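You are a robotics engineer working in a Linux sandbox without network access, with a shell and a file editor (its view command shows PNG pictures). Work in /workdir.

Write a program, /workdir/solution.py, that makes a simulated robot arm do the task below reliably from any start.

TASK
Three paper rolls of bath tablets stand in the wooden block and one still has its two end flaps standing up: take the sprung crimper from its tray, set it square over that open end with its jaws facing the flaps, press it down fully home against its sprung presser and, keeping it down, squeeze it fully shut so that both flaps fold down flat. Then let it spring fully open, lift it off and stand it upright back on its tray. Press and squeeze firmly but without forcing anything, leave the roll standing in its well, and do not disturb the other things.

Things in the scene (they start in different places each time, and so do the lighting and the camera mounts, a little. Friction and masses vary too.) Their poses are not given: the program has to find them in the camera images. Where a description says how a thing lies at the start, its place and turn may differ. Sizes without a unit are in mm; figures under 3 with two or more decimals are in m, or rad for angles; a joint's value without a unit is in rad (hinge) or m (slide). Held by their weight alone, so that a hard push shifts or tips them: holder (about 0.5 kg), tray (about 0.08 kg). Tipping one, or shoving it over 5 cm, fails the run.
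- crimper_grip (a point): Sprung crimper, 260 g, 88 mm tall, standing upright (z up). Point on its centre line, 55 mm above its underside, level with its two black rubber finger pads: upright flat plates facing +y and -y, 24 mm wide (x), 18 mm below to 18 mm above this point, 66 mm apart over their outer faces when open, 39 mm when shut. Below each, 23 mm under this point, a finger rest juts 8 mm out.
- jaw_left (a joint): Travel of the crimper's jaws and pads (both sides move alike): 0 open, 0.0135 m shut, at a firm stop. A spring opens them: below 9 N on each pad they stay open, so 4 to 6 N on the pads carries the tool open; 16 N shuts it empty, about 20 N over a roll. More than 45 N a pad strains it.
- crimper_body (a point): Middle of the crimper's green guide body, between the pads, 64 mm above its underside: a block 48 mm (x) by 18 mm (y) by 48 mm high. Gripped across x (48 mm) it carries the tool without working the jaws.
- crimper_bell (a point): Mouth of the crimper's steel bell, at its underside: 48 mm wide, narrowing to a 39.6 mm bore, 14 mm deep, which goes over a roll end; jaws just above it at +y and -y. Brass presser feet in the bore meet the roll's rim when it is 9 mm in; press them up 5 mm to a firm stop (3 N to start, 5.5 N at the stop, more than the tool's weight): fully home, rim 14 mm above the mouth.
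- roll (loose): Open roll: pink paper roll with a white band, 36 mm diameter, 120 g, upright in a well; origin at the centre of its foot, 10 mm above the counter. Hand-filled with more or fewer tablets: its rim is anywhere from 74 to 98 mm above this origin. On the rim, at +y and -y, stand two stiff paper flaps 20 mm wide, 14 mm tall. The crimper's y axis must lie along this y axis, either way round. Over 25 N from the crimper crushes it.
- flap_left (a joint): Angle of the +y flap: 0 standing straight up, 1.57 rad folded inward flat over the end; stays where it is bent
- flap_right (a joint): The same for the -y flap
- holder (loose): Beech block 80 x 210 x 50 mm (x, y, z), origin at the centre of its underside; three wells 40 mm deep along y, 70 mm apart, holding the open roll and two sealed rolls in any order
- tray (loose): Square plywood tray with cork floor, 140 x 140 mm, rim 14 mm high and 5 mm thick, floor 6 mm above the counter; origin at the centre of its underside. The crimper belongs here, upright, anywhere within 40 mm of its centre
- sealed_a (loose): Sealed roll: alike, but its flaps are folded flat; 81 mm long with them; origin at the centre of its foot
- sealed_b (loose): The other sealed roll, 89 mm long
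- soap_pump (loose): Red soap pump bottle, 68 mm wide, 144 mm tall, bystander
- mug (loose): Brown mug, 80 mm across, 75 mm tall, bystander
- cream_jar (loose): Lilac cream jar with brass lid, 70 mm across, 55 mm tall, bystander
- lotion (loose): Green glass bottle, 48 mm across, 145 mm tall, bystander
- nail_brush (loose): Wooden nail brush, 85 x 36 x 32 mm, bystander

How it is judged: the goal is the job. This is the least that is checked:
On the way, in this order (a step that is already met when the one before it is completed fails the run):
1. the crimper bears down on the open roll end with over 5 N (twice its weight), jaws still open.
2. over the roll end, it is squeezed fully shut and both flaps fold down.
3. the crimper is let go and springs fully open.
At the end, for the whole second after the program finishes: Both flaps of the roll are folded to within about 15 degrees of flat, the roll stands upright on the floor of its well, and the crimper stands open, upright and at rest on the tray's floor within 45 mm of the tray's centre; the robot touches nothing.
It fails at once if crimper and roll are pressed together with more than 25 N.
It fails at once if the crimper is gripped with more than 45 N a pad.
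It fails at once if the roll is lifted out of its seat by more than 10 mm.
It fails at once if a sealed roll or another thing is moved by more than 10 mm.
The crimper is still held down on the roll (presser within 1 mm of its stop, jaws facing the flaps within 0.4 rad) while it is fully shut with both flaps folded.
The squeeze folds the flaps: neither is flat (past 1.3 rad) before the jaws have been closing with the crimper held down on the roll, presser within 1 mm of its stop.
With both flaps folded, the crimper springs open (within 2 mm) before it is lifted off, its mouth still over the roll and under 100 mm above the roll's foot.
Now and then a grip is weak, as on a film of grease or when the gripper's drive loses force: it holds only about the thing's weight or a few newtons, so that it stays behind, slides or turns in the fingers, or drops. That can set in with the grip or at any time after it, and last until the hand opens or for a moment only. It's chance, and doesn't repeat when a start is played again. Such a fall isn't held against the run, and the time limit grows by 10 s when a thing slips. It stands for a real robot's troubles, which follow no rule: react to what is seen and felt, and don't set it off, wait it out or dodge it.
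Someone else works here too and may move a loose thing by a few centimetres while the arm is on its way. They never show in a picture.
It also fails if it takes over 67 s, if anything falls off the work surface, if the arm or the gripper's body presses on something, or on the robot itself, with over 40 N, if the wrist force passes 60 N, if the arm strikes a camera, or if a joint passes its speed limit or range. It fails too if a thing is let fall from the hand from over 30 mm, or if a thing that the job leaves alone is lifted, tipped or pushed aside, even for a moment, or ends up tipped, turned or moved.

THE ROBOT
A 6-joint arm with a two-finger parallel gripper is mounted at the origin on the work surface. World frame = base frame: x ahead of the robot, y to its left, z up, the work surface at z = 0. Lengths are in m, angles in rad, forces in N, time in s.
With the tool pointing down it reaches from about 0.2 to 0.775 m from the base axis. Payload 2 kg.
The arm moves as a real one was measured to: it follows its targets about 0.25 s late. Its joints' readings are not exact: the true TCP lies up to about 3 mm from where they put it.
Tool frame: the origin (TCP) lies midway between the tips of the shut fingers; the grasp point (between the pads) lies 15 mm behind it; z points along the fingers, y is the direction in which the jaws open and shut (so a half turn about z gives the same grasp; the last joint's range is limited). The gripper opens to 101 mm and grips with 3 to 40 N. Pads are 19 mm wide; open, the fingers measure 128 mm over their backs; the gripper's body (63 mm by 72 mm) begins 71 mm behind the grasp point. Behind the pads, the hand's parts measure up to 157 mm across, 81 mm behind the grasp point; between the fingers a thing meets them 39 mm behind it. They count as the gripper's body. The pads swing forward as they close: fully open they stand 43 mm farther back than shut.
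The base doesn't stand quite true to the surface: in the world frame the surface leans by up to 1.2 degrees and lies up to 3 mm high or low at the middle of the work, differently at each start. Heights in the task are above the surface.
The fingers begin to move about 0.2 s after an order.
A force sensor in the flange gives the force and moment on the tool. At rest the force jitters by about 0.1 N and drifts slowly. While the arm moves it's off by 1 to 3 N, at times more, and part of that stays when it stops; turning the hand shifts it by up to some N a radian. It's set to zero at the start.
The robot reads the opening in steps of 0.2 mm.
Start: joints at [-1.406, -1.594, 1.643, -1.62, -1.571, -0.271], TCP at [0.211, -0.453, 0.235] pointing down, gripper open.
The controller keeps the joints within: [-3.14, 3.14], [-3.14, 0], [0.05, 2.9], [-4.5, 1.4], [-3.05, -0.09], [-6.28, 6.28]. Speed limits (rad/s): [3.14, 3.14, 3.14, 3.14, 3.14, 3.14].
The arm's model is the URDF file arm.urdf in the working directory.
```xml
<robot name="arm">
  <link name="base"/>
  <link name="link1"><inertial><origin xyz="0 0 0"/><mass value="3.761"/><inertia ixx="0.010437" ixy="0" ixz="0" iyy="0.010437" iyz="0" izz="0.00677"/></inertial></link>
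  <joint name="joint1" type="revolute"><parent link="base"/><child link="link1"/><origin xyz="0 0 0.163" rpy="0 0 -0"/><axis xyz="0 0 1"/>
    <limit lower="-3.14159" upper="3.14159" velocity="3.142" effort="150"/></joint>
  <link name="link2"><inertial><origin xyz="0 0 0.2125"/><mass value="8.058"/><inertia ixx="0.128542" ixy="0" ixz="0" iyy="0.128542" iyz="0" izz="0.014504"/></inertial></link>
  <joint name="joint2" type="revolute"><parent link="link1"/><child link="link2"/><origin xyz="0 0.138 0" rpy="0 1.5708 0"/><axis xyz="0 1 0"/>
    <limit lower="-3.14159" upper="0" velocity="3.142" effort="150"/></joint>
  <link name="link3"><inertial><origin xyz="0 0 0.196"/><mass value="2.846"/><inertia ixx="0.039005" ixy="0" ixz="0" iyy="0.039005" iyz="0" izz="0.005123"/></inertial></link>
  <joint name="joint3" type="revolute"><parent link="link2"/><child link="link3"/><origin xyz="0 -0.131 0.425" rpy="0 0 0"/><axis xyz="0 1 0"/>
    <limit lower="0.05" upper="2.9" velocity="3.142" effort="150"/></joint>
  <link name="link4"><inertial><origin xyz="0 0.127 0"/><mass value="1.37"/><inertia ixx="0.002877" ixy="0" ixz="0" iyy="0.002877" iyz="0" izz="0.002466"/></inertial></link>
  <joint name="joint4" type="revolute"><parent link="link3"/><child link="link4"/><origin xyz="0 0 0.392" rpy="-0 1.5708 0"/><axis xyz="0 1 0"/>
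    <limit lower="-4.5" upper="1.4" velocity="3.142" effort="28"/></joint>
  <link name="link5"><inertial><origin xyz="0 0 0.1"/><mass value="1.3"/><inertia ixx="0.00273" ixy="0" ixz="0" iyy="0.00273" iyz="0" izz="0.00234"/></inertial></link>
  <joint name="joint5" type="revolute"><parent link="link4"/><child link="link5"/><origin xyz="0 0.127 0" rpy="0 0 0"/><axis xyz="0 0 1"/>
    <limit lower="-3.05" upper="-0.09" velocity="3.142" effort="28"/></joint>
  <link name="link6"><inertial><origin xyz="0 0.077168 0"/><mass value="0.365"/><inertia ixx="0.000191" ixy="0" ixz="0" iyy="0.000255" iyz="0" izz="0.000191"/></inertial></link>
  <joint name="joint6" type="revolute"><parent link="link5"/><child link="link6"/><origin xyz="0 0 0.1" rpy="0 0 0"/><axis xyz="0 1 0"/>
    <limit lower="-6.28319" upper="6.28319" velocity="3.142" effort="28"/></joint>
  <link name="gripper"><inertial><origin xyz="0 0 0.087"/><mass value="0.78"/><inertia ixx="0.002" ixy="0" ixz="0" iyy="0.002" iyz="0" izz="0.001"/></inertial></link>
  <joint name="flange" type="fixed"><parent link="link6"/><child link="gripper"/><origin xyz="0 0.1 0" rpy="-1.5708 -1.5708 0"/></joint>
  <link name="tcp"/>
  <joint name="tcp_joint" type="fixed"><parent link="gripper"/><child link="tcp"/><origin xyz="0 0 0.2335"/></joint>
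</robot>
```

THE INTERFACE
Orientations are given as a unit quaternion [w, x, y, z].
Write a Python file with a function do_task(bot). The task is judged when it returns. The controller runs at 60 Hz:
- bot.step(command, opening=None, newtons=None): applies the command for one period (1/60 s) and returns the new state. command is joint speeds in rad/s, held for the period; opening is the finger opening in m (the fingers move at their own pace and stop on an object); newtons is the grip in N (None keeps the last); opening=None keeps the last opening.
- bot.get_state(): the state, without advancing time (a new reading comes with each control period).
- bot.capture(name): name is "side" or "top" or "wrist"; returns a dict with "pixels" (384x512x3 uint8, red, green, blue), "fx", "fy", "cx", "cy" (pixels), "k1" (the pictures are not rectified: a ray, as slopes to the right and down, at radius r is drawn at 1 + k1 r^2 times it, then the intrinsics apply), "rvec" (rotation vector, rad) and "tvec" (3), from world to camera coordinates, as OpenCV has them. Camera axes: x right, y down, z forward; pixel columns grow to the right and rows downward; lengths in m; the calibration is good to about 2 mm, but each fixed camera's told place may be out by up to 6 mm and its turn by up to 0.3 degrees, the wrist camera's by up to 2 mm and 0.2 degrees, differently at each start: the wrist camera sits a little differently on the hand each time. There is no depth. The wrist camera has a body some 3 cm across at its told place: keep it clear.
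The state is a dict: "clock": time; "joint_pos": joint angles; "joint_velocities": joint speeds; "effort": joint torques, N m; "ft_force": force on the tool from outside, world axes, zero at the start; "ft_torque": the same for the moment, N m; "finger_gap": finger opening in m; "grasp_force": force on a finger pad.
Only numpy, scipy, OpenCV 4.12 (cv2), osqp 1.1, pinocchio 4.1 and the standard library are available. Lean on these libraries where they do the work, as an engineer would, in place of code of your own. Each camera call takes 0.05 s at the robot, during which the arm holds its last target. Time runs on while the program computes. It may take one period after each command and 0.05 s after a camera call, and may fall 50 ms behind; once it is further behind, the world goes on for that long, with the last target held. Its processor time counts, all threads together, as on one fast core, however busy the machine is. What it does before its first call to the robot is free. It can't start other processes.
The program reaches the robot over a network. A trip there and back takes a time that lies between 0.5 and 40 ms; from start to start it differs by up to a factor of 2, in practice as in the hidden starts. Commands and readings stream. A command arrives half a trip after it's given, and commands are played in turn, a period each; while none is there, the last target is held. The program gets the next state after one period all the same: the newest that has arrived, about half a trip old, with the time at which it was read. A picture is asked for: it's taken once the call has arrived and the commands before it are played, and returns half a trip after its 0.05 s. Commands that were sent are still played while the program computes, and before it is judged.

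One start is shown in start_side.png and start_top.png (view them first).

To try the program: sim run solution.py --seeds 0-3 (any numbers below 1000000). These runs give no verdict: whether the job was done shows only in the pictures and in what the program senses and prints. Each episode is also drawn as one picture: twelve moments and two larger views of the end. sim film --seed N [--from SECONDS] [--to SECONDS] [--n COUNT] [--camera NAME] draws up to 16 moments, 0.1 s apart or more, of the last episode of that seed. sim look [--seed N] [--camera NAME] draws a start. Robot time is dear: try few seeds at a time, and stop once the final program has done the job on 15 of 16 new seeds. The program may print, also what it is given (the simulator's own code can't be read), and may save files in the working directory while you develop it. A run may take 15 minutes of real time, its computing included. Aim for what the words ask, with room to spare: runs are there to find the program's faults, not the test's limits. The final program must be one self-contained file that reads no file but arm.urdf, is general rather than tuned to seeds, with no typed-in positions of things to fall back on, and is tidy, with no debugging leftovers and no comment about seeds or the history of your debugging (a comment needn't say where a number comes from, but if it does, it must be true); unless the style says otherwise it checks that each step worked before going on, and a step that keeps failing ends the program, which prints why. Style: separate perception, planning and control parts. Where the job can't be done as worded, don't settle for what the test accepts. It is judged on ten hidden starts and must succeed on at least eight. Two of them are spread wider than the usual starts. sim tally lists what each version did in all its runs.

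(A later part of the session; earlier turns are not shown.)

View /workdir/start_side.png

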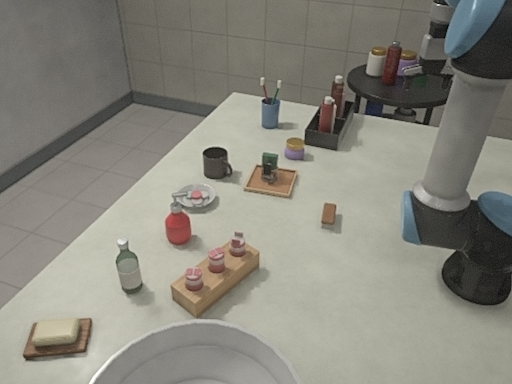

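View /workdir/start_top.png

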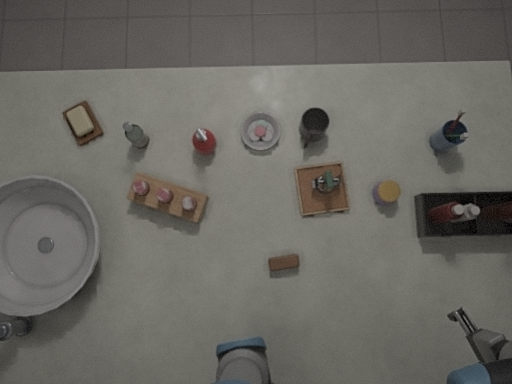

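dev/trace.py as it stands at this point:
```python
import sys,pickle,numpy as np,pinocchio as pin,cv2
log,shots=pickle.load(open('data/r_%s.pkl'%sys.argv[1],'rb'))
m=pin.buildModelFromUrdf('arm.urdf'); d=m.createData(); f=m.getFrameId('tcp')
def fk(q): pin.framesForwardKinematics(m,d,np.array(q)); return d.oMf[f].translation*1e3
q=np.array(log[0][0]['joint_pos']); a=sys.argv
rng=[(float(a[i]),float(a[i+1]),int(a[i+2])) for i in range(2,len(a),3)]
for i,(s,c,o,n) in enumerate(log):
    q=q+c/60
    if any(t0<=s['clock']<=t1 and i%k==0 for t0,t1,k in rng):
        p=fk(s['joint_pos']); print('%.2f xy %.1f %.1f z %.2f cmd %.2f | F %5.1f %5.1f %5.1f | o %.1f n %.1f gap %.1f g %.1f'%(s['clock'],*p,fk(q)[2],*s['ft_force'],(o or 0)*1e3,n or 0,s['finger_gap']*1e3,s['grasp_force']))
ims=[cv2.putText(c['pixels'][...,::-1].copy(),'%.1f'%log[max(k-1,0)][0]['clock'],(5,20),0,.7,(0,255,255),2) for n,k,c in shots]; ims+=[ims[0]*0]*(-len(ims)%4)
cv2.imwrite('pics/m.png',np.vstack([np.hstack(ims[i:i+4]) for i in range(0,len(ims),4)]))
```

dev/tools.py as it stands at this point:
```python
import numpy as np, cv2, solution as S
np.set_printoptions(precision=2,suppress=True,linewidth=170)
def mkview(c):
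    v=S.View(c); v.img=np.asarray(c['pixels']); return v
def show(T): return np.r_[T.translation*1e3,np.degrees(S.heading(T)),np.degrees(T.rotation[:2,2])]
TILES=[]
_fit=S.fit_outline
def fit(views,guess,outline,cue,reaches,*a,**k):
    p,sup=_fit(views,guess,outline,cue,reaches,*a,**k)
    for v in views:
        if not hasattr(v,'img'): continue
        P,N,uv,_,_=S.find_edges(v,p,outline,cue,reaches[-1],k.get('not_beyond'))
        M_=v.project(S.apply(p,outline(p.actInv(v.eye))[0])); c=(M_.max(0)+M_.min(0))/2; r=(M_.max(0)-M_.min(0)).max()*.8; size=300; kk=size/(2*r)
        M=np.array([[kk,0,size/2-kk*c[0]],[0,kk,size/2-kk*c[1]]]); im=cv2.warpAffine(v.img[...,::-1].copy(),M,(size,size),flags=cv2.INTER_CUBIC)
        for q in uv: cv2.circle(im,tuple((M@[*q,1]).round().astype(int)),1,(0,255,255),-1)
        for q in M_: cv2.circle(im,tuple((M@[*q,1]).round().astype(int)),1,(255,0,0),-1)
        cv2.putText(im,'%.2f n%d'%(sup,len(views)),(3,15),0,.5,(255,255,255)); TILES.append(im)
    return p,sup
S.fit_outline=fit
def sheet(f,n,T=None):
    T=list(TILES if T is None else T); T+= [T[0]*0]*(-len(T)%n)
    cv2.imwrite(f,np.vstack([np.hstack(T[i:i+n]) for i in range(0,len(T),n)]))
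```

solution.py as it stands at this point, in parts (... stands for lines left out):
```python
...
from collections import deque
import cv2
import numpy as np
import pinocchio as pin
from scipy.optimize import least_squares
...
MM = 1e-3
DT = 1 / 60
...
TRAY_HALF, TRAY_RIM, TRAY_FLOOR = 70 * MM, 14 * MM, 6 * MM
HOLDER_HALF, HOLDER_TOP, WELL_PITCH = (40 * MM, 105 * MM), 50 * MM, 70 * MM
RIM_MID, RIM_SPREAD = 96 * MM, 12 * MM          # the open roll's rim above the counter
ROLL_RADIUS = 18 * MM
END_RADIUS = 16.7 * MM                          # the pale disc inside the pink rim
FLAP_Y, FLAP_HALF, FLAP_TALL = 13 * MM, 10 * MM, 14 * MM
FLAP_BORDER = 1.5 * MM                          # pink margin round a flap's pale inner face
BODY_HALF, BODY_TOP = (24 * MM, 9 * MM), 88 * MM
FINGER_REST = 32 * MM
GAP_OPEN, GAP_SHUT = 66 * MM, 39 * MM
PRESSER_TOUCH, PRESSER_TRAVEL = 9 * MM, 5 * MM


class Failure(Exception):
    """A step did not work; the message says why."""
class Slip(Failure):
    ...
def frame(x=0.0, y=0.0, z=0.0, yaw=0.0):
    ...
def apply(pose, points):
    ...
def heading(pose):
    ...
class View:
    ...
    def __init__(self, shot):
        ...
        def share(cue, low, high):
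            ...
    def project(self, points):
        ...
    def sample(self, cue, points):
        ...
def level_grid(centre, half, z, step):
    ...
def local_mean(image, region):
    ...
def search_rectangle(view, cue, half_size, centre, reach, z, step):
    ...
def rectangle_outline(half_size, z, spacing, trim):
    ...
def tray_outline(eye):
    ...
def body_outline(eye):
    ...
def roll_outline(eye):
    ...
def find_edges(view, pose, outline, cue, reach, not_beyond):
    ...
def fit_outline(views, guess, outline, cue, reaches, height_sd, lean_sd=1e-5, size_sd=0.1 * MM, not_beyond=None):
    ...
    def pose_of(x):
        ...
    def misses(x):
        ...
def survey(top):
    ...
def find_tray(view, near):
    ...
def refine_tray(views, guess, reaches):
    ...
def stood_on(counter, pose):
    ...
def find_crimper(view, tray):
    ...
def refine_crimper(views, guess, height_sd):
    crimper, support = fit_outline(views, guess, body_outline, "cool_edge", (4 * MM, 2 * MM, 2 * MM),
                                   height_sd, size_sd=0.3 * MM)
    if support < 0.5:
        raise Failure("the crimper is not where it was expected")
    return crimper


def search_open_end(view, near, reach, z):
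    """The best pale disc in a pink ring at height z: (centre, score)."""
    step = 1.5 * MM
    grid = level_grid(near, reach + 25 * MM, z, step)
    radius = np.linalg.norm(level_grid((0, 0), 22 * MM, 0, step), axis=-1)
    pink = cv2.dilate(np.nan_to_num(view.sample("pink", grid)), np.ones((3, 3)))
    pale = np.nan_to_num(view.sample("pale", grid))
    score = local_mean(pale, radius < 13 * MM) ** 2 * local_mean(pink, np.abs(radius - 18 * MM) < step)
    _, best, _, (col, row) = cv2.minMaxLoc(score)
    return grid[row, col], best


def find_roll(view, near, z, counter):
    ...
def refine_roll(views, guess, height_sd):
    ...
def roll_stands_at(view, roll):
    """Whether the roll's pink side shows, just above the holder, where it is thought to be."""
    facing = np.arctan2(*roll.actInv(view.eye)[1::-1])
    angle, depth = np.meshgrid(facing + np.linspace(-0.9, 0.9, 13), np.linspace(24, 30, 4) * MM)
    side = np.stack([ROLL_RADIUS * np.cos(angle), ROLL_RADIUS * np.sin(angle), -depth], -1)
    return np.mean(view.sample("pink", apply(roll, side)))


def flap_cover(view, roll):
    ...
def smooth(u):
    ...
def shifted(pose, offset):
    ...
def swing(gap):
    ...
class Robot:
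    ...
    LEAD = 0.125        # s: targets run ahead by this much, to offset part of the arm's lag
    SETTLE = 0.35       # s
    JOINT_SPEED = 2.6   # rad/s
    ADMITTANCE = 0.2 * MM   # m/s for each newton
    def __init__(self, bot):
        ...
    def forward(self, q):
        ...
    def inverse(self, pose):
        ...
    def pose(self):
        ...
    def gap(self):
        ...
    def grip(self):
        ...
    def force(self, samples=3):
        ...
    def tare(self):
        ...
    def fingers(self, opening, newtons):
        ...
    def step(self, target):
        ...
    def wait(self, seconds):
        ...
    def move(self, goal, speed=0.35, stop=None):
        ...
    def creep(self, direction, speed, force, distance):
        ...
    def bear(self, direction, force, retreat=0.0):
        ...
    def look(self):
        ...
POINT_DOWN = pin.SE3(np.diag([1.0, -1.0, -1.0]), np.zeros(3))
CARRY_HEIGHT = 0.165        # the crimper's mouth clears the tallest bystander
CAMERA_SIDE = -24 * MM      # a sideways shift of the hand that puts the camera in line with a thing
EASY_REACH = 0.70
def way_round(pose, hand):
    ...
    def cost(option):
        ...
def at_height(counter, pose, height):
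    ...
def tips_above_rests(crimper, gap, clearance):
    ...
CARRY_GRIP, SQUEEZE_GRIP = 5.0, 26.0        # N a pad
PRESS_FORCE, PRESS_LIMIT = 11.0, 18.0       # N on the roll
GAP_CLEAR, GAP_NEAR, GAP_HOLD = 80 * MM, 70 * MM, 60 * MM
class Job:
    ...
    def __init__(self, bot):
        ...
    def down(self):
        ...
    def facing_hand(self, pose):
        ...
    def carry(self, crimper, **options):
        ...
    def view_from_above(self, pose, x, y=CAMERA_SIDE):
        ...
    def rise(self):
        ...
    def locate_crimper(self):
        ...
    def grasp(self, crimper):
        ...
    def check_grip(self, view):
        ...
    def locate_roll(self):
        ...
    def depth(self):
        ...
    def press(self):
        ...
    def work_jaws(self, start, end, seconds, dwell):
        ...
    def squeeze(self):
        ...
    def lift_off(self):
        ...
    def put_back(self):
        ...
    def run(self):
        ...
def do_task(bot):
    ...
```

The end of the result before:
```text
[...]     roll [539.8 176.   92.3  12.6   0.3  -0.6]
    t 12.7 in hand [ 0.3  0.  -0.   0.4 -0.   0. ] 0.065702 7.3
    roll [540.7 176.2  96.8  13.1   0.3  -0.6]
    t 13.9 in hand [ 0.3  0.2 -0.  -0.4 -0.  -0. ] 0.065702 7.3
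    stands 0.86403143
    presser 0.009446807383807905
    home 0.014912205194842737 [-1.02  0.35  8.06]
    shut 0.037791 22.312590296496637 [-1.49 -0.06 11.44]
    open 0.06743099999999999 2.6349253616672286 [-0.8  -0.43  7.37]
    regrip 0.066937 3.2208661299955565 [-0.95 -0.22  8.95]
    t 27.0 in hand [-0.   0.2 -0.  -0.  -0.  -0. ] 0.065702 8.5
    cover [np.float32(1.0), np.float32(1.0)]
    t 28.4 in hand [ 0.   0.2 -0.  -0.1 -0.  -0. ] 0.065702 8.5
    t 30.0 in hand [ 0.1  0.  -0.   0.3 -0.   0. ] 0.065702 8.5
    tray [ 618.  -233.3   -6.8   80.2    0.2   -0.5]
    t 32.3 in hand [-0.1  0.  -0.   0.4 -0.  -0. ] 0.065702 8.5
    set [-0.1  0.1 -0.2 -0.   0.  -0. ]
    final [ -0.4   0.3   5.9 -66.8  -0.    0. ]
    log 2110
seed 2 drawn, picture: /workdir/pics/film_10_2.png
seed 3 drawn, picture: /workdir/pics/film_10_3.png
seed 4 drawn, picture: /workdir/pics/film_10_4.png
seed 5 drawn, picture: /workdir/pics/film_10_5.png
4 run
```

```bash
cd /workdir; python dev/trace.py 0899 7 10 4; cp pics/m.png pics/m2.png; python dev/trace.py 9781 11 14 8
```

View /workdir/pics/m2.png

View /workdir/pics/m.png

```text
7.01 xy 534.3 -286.9 z 19.97 cmd 20.33 | F   0.3   0.2   0.3 | o 60.0 n 5.0 gap 69.9 g 0.0
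7.08 xy 534.3 -286.9 z 20.25 cmd 20.33 | F   0.2   0.3   0.1 | o 60.0 n 5.0 gap 69.9 g 0.0
7.14 xy 534.3 -286.9 z 20.34 cmd 20.33 | F   0.3   0.2   0.3 | o 60.0 n 5.0 gap 69.9 g 0.0
7.21 xy 534.3 -286.9 z 20.35 cmd 20.33 | F  -0.9  -0.2   4.7 | o 60.0 n 5.0 gap 65.7 g 6.4
7.28 xy 534.4 -287.0 z 20.46 cmd 20.33 | F  -0.4   0.2   2.1 | o 60.0 n 5.0 gap 65.7 g 5.5
7.41 xy 534.4 -287.0 z 20.49 cmd 21.03 | F  -0.6   0.5   2.0 | o 60.0 n 5.0 gap 65.7 g 5.5
7.47 xy 534.4 -287.0 z 20.49 cmd 24.28 | F  -0.6   0.2   1.6 | o 60.0 n 5.0 gap 65.7 g 5.5
7.54 xy 534.3 -286.9 z 20.68 cmd 28.69 | F   0.1  -0.1  -1.6 | o 60.0 n 5.0 gap 65.7 g 6.7
7.61 xy 534.1 -286.8 z 21.64 cmd 32.54 | F   0.4   0.2  -2.3 | o 60.0 n 5.0 gap 65.7 g 7.2
7.67 xy 534.1 -286.8 z 23.76 cmd 34.57 | F   0.4  -0.2  -3.0 | o 60.0 n 5.0 gap 65.7 g 7.2
7.74 xy 534.1 -286.9 z 26.52 cmd 34.39 | F   0.2   0.1  -3.1 | o 60.0 n 5.0 gap 65.7 g 7.2
7.81 xy 534.1 -287.0 z 29.17 cmd 32.88 | F  -0.4   0.2  -2.6 | o 60.0 n 5.0 gap 65.7 g 7.2
7.88 xy 534.2 -287.1 z 31.01 cmd 32.33 | F  -0.1  -0.1  -2.5 | o 60.0 n 5.0 gap 65.7 g 7.2
7.94 xy 534.2 -287.1 z 31.80 cmd 32.33 | F   0.2  -0.0  -2.7 | o 60.0 n 5.0 gap 65.7 g 7.2
8.01 xy 534.1 -287.0 z 32.07 cmd 32.33 | F   0.2   0.2  -2.6 | o 60.0 n 5.0 gap 65.7 g 7.2
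8.07 xy 534.1 -287.0 z 32.14 cmd 32.33 | F   0.1   0.2  -2.5 | o 60.0 n 5.0 gap 65.7 g 7.2
8.14 xy 534.1 -287.0 z 32.10 cmd 32.33 | F   0.2   0.2  -2.6 | o 60.0 n 5.0 gap 65.7 g 7.2
11.01 xy 501.0 26.6 z 180.19 cmd 180.52 | F   1.4   0.8  -3.0 | o 60.0 n 5.0 gap 65.7 g 7.2
11.14 xy 503.9 41.1 z 180.30 cmd 180.48 | F   0.6  -0.5  -3.2 | o 60.0 n 5.0 gap 65.7 g 7.2
11.28 xy 504.4 43.1 z 180.27 cmd 180.48 | F   0.1  -1.3  -2.8 | o 60.0 n 5.0 gap 65.7 g 7.2
11.41 xy 504.4 43.0 z 180.29 cmd 180.48 | F   0.2  -1.3  -2.8 | o 60.0 n 5.0 gap 65.7 g 7.2
11.61 xy 504.5 42.9 z 180.29 cmd 180.69 | F  -0.3  -1.4  -3.0 | o 60.0 n 5.0 gap 65.7 g 7.2
11.74 xy 511.3 44.9 z 180.58 cmd 180.98 | F  -0.7  -0.5  -3.6 | o 60.0 n 5.0 gap 65.7 g 7.2
11.88 xy 530.0 50.5 z 181.18 cmd 181.59 | F   1.3  -0.7  -2.6 | o 60.0 n 5.0 gap 65.7 g 7.2
12.01 xy 543.0 54.5 z 181.13 cmd 181.53 | F   0.7  -1.3  -3.5 | o 60.0 n 5.0 gap 65.7 g 7.2
12.14 xy 545.5 55.3 z 181.20 cmd 181.53 | F   0.1  -1.4  -2.7 | o 60.0 n 5.0 gap 65.7 g 7.2
12.35 xy 546.0 55.5 z 181.28 cmd 181.52 | F  -0.0  -1.5  -2.8 | o 60.0 n 5.0 gap 65.7 g 7.2
12.48 xy 545.8 55.0 z 181.28 cmd 180.84 | F   0.4  -0.6  -2.9 | o 60.0 n 5.0 gap 65.7 g 7.2
12.62 xy 539.6 44.4 z 181.03 cmd 180.27 | F   1.4  -0.2  -2.9 | o 60.0 n 5.0 gap 65.7 g 7.2
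12.75 xy 527.2 23.1 z 180.72 cmd 180.63 | F   0.1  -2.7  -2.9 | o 60.0 n 5.0 gap 65.7 g 7.2
12.88 xy 520.7 12.0 z 180.63 cmd 180.69 | F   0.1  -1.6  -3.0 | o 60.0 n 5.0 gap 65.7 g 7.2
13.02 xy 519.7 10.5 z 180.51 cmd 180.69 | F   0.4  -1.1  -3.0 | o 60.0 n 5.0 gap 65.7 g 7.2
```

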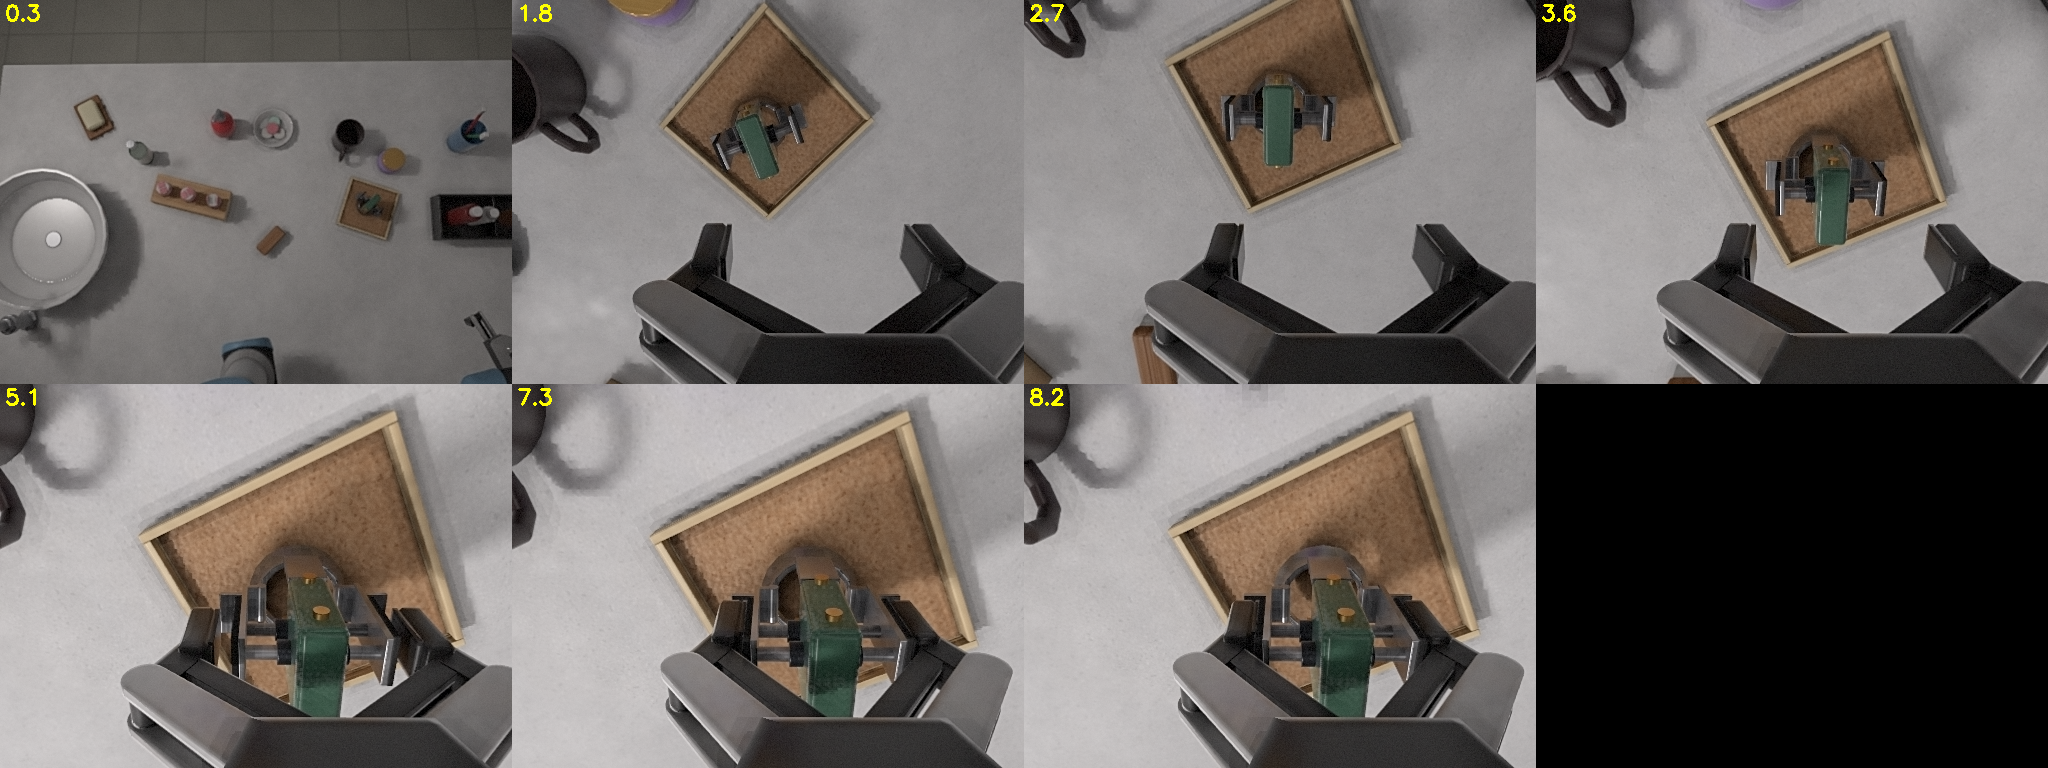

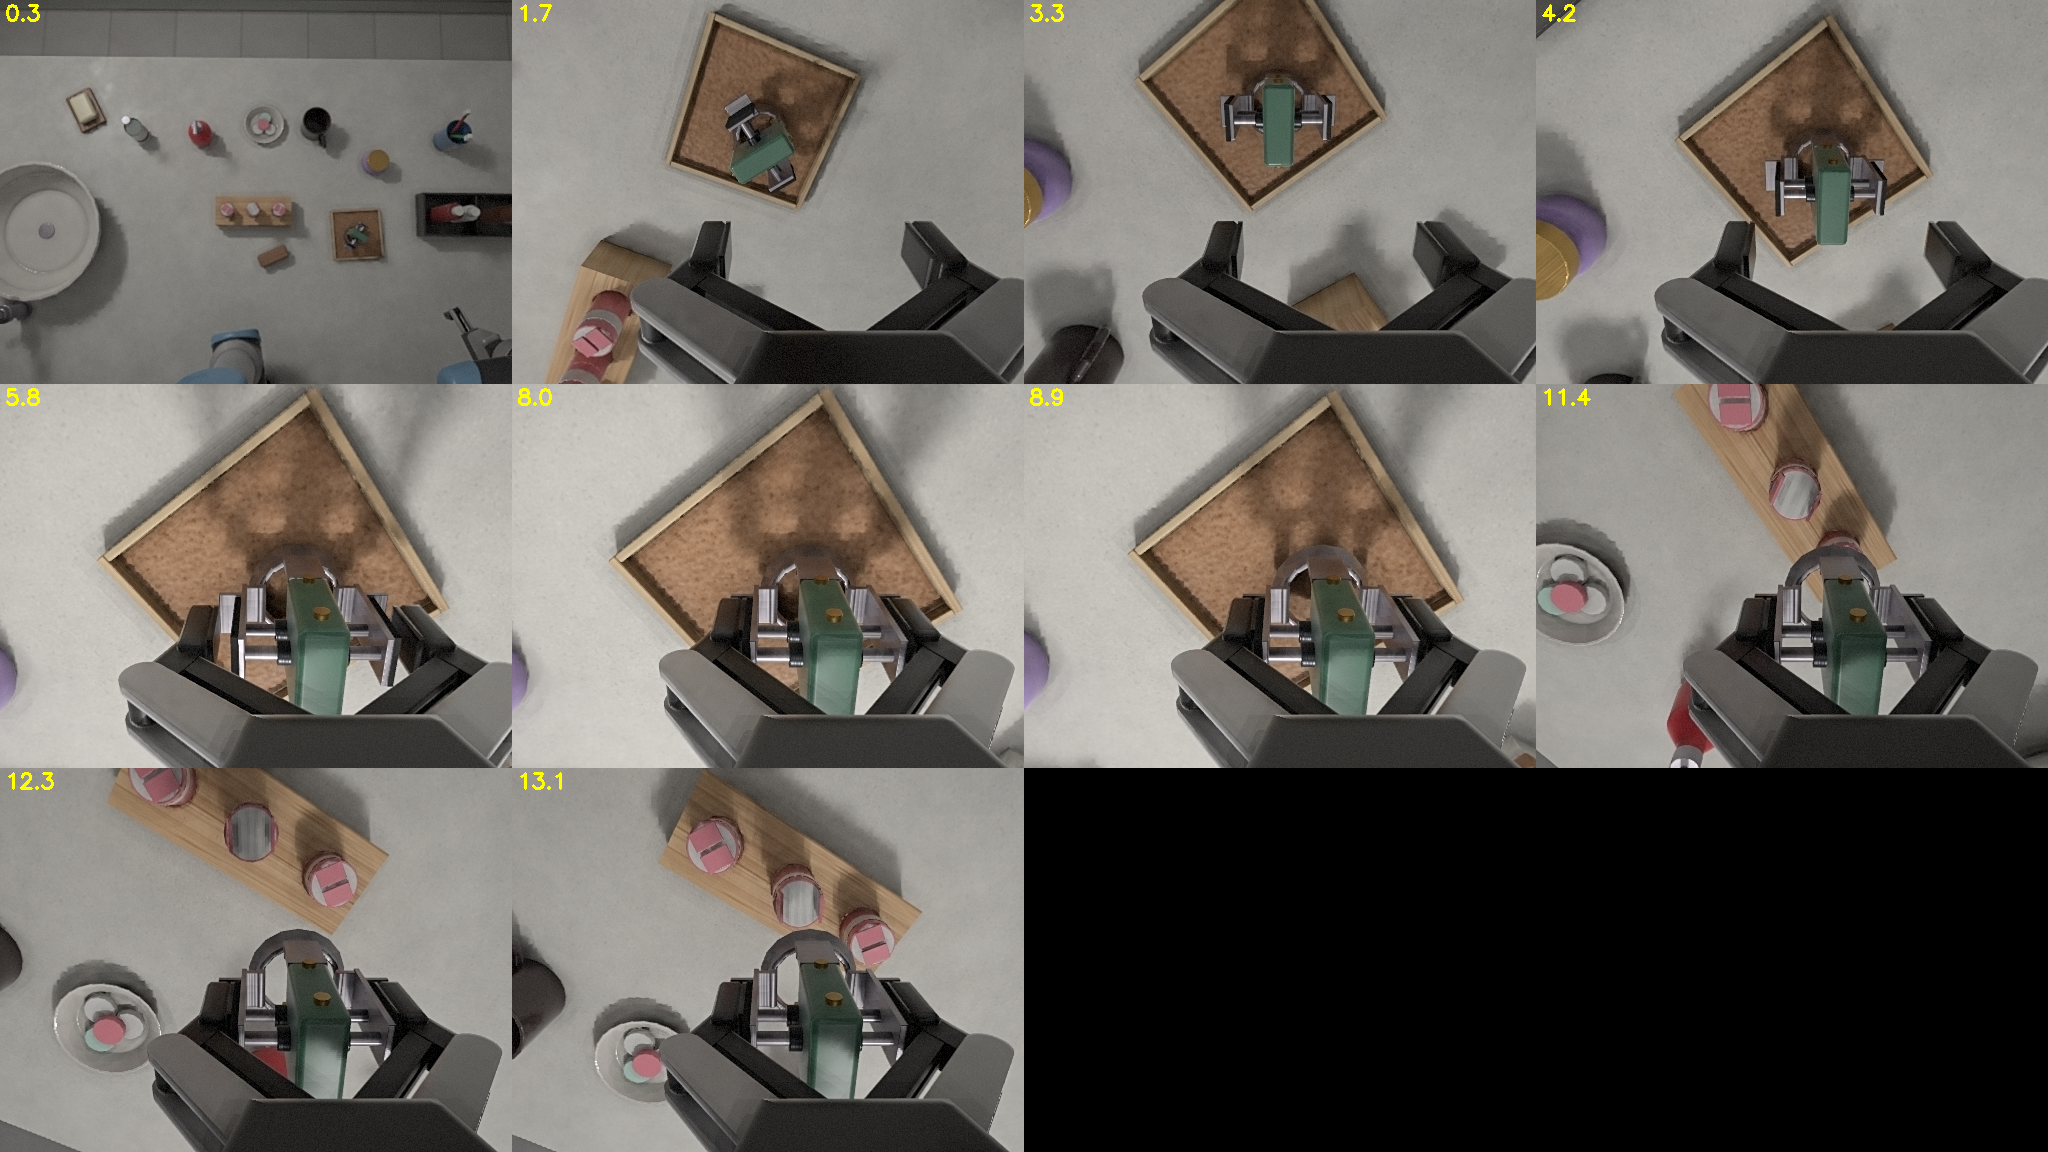

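```bash
cd /workdir; cat > dev/t4.py <<'E'
import sys,pickle; sys.path.insert(0,'.'); import solution as S; from solution import *
sys.path.insert(0,'dev'); from tools import *
T=[]
def rivet(c,g,r=12):
    im=cv2.GaussianBlur(c['pixels'].astype(np.float32),(0,0),.6); R,G,B=cv2.split(im); w=np.clip(((R-B)/(R+G+B+30)-.12)/.08,0,1)
    x,y=np.round(g).astype(int); p=w[y-r:y+r+1,x-r:x+r+1]; m=cv2.moments(p)
    T.append(np.hstack([cv2.resize(c['pixels'][y-25:y+25,x-25:x+25,::-1],(100,100)),cv2.resize((w[y-25:y+25,x-25:x+25,None]*[255,255,255]).astype(np.uint8),(100,100))]))
    return np.array([x-r+m['m10']/m['m00'],y-r+m['m01']/m['m00']]),m['m00']
for key in ('0899','9781','9185','2110'):
    log,shots=pickle.load(open(f'data/r_{key}.pkl','rb')); V=[View(s[2]) for s in shots]
    tr,ro=survey(V[0]); tray=find_tray(V[1],tr); c=find_crimper(V[1],tray); tray=refine_tray(V[2:4],tray,(.004,.003))
    c=refine_crimper(V[2:4],at_height(tray,stood_on(tray,c),TRAY_FLOOR),1e-4)
    if c.actInv(V[4].eye)[0]<0: c=c*frame(yaw=np.pi)
    g=np.array([.026,0,.074]); obs=[(V[i],rivet(shots[i][2],V[i].project(c.act(g)),r)[0]) for i,r in ((3,7),(4,14))]
    r=least_squares(lambda x:np.concatenate([v.project(c.act(x))-u for v,u in obs]),g); print(key,r.x*1e3,r.fun)
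    for s in shots[5:]:
        u,a=rivet(s[2],(321,230)); print('   ',u,a)
sheet('pics/m.png',8,T)
E
python dev/t4.py
```

View /workdir/pics/m.png

```text
0899 [26.32  0.41 80.87] [ 0.07 -0.02 -0.05  0.02]
    [321.48 230.59] 210.99716489762068
    [321.67 230.33] 215.204449377954
9781 [25.12  0.01 79.21] [-0.05  0.02  0.03 -0.01]
    [321.59 230.77] 160.46735041216016
    [321.4  230.75] 151.61642669141293
    [321.49 231.35] 136.28149924054742
    [321.21 231.36] 126.90651846304536
    [321.2  231.37] 133.04861757159233
9185 [24.57 -0.45 78.19] [ 0.31 -0.1  -0.2   0.07]
    [320.6  226.86] 138.8872102573514
    [320.6  226.89] 127.83691189438105
    [320.67 227.68] 82.20046555250883
    [320.78 227.71] 86.50665745139122
    [320.82 227.65] 86.72040791064501
    [320.71 227.81] 90.71298050880432
    [320.84 228.23] 92.30721279233694
    [320.96 228.29] 84.21193047985435
    [320.77 227.81] 91.79406837001443
    [320.56 227.4 ] 134.42366514727473
    [319.94 224.24] 20.403260748833418
2110 [25.99  0.22 80.9 ] [ 0.12 -0.04 -0.08  0.03]
    [322.22 228.25] 170.8758652769029
    [322.11 228.52] 162.25878032296896
    [322.26 229.51] 142.8012876547873
    [322.32 229.72] 147.5475167967379
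    [322.15 229.99] 139.38537749648094
    [322.2  229.89] 133.61709036678076
    [322.06 230.64] 136.19107831269503
    [322.14 230.68] 151.3727108798921
    [322.12 230.41] 150.33200477808714
    [321.85 229.41] 179.34163678064942
    [315.88 228.21] 199.9610000140965
```

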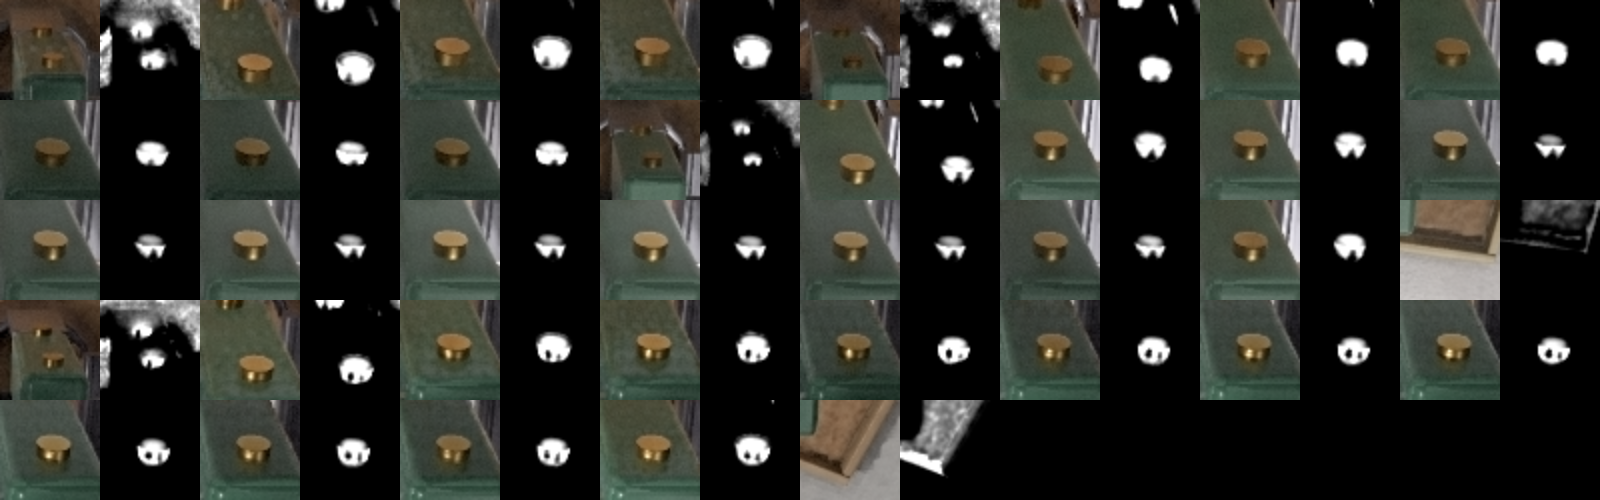

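```bash
cd /workdir; python - <<'E'
s=open('dev/part_perc.py').read()
s=s.replace("FINGER_REST = 32","RIVET = np.array([25.4, 0, 80]) * MM            # the upper brass rivet on the body's end face\nFINGER_REST = 32")
s=s.replace('''def search_open_end(''','''def rivet_offset(view, crimper):
    """How far the rivet shows from its place on a crimper at this pose (x, y), or None if it does not."""
    step = 0.2 * MM
    grid = level_grid(RIVET[:2], 13 * MM, RIVET[2], step)
    radius = np.linalg.norm(level_grid((0, 0), 5.5 * MM, 0, step), axis=-1)
    image = np.nan_to_num(view.sample("cool_edge", apply(crimper, grid)))
    contrast = local_mean(image, (radius > 3.5 * MM) & (radius < 5.5 * MM)) - local_mean(image, radius < 2.2 * MM)
    contrast[np.linalg.norm(grid - RIVET, axis=-1) > 7 * MM] = 0
    _, best, _, (col, row) = cv2.minMaxLoc(contrast)
    return (grid[row, col] - RIVET)[:2] if best > 9 else None


def search_open_end(''')
s=s.replace('''    angle, depth = np.meshgrid(facing + np.linspace(-0.9, 0.9, 13), np.linspace(24, 30, 4) * MM)''','''    angle, depth = np.meshgrid(facing + np.linspace(-0.9, 0.9, 13), np.linspace(8, 32, 13) * MM)''')
s=s.replace('''    return np.mean(view.sample("pink", apply(roll, side)))''','''    return view.sample("pink", apply(roll, side)).mean(1)''')
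open('dev/part_perc.py','w').write(s)
E
cat dev/part_perc.py dev/part_ctl.py > solution.py
cat > dev/t5.py <<'E'
import sys,pickle; sys.path.insert(0,'.'); import solution as S; from solution import *
sys.path.insert(0,'dev'); from tools import *
mm=cv2.minMaxLoc
for key in ('0899','9781','9185','2110'):
    log,shots=pickle.load(open(f'data/r_{key}.pkl','rb')); V=[mkview(s[2]) for s in shots]
    class B:
        def get_state(s): return log[0][0]
    R=Robot(B())
    for v,s in list(zip(V,shots))[5:]:
        P=R.forward(np.array(log[s[1]-1][0]['joint_pos']))
        def spy(x): r=mm(x); print('c=%.0f'%r[1],end=' '); return r
        cv2.minMaxLoc=spy; o=rivet_offset(v,P*frame(z=.0185)*POINT_DOWN); cv2.minMaxLoc=mm; print(None if o is None else o*1e3,end='; ')
    print()
    if key in('9185','2110'):
        tr,ro=survey(V[0]); tray=find_tray(V[1],tr); r=find_roll(V[8],ro,.096,tray); r=refine_roll(V[8:10],r,.005); print(show(r),roll_stands_at(V[10],r))
        for d in ((.015,0),(-.015,0),(0,.015),(.025,0)): print(roll_stands_at(V[10],r*frame(*d)))
sheet('pics/m.png',6)
E
python dev/t5.py
```

View /workdir/pics/m.png

```text
c=33 [1.  0.6]; c=32 [1.2 0.6]; 
c=34 [0.6 0.4]; c=32 [0.6 0.4]; c=24 [0.8 0.4]; c=25 [0.8 0.6]; c=25 [0.6 0.4]; 
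c=30 [2.2 0.8]; c=29 [2.4 1. ]; c=25 [2.2 0.8]; c=25 [2.2 0.8]; c=26 [2.2 0.8]; c=29 [2.2 0.8]; c=30 [2.  0.8]; c=24 [2.  0.8]; c=24 [2.2 0.8]; c=29 [2. 1.]; c=8 None; 
[557.68  15.58  89.32 169.44   0.96   0.36] [0.14 0.06 0.   0.   0.   0.   0.   0.05 0.24 0.48 0.67 0.78 0.84]
[0.   0.   0.   0.01 0.   0.   0.01 0.03 0.04 0.05 0.06 0.07 0.07]
[0. 0. 0. 0. 0. 0. 0. 0. 0. 0. 0. 0. 0.]
[0.   0.   0.   0.   0.   0.01 0.02 0.05 0.08 0.1  0.13 0.14 0.16]
[0.05 0.06 0.07 0.08 0.1  0.11 0.11 0.08 0.02 0.   0.   0.   0.  ]
c=38 [1.8 0.4]; c=35 [1.8 0.4]; c=27 [1.6 0.2]; c=28 [1.2 0.4]; c=28 [1.2 0.2]; c=28 [1.4 0.2]; c=30 [1.2 0.4]; c=28 [1.  0.4]; c=28 [1.2 0.4]; c=36 [1.4 0.4]; c=12 [5.4 4.2]; 
[540.68 176.15  96.41  14.19   0.06  -0.69] [0.01 0.01 0.   0.   0.   0.01 0.12 0.39 0.71 0.92 0.98 1.   1.  ]
[0.13 0.08 0.06 0.03 0.   0.   0.   0.   0.   0.   0.   0.   0.  ]
[0.07 0.03 0.01 0.   0.   0.   0.   0.   0.   0.   0.   0.   0.  ]
[0.25 0.25 0.27 0.28 0.27 0.28 0.31 0.31 0.3  0.3  0.3  0.31 0.31]
[0. 0. 0. 0. 0. 0. 0. 0. 0. 0. 0. 0. 0.]
```

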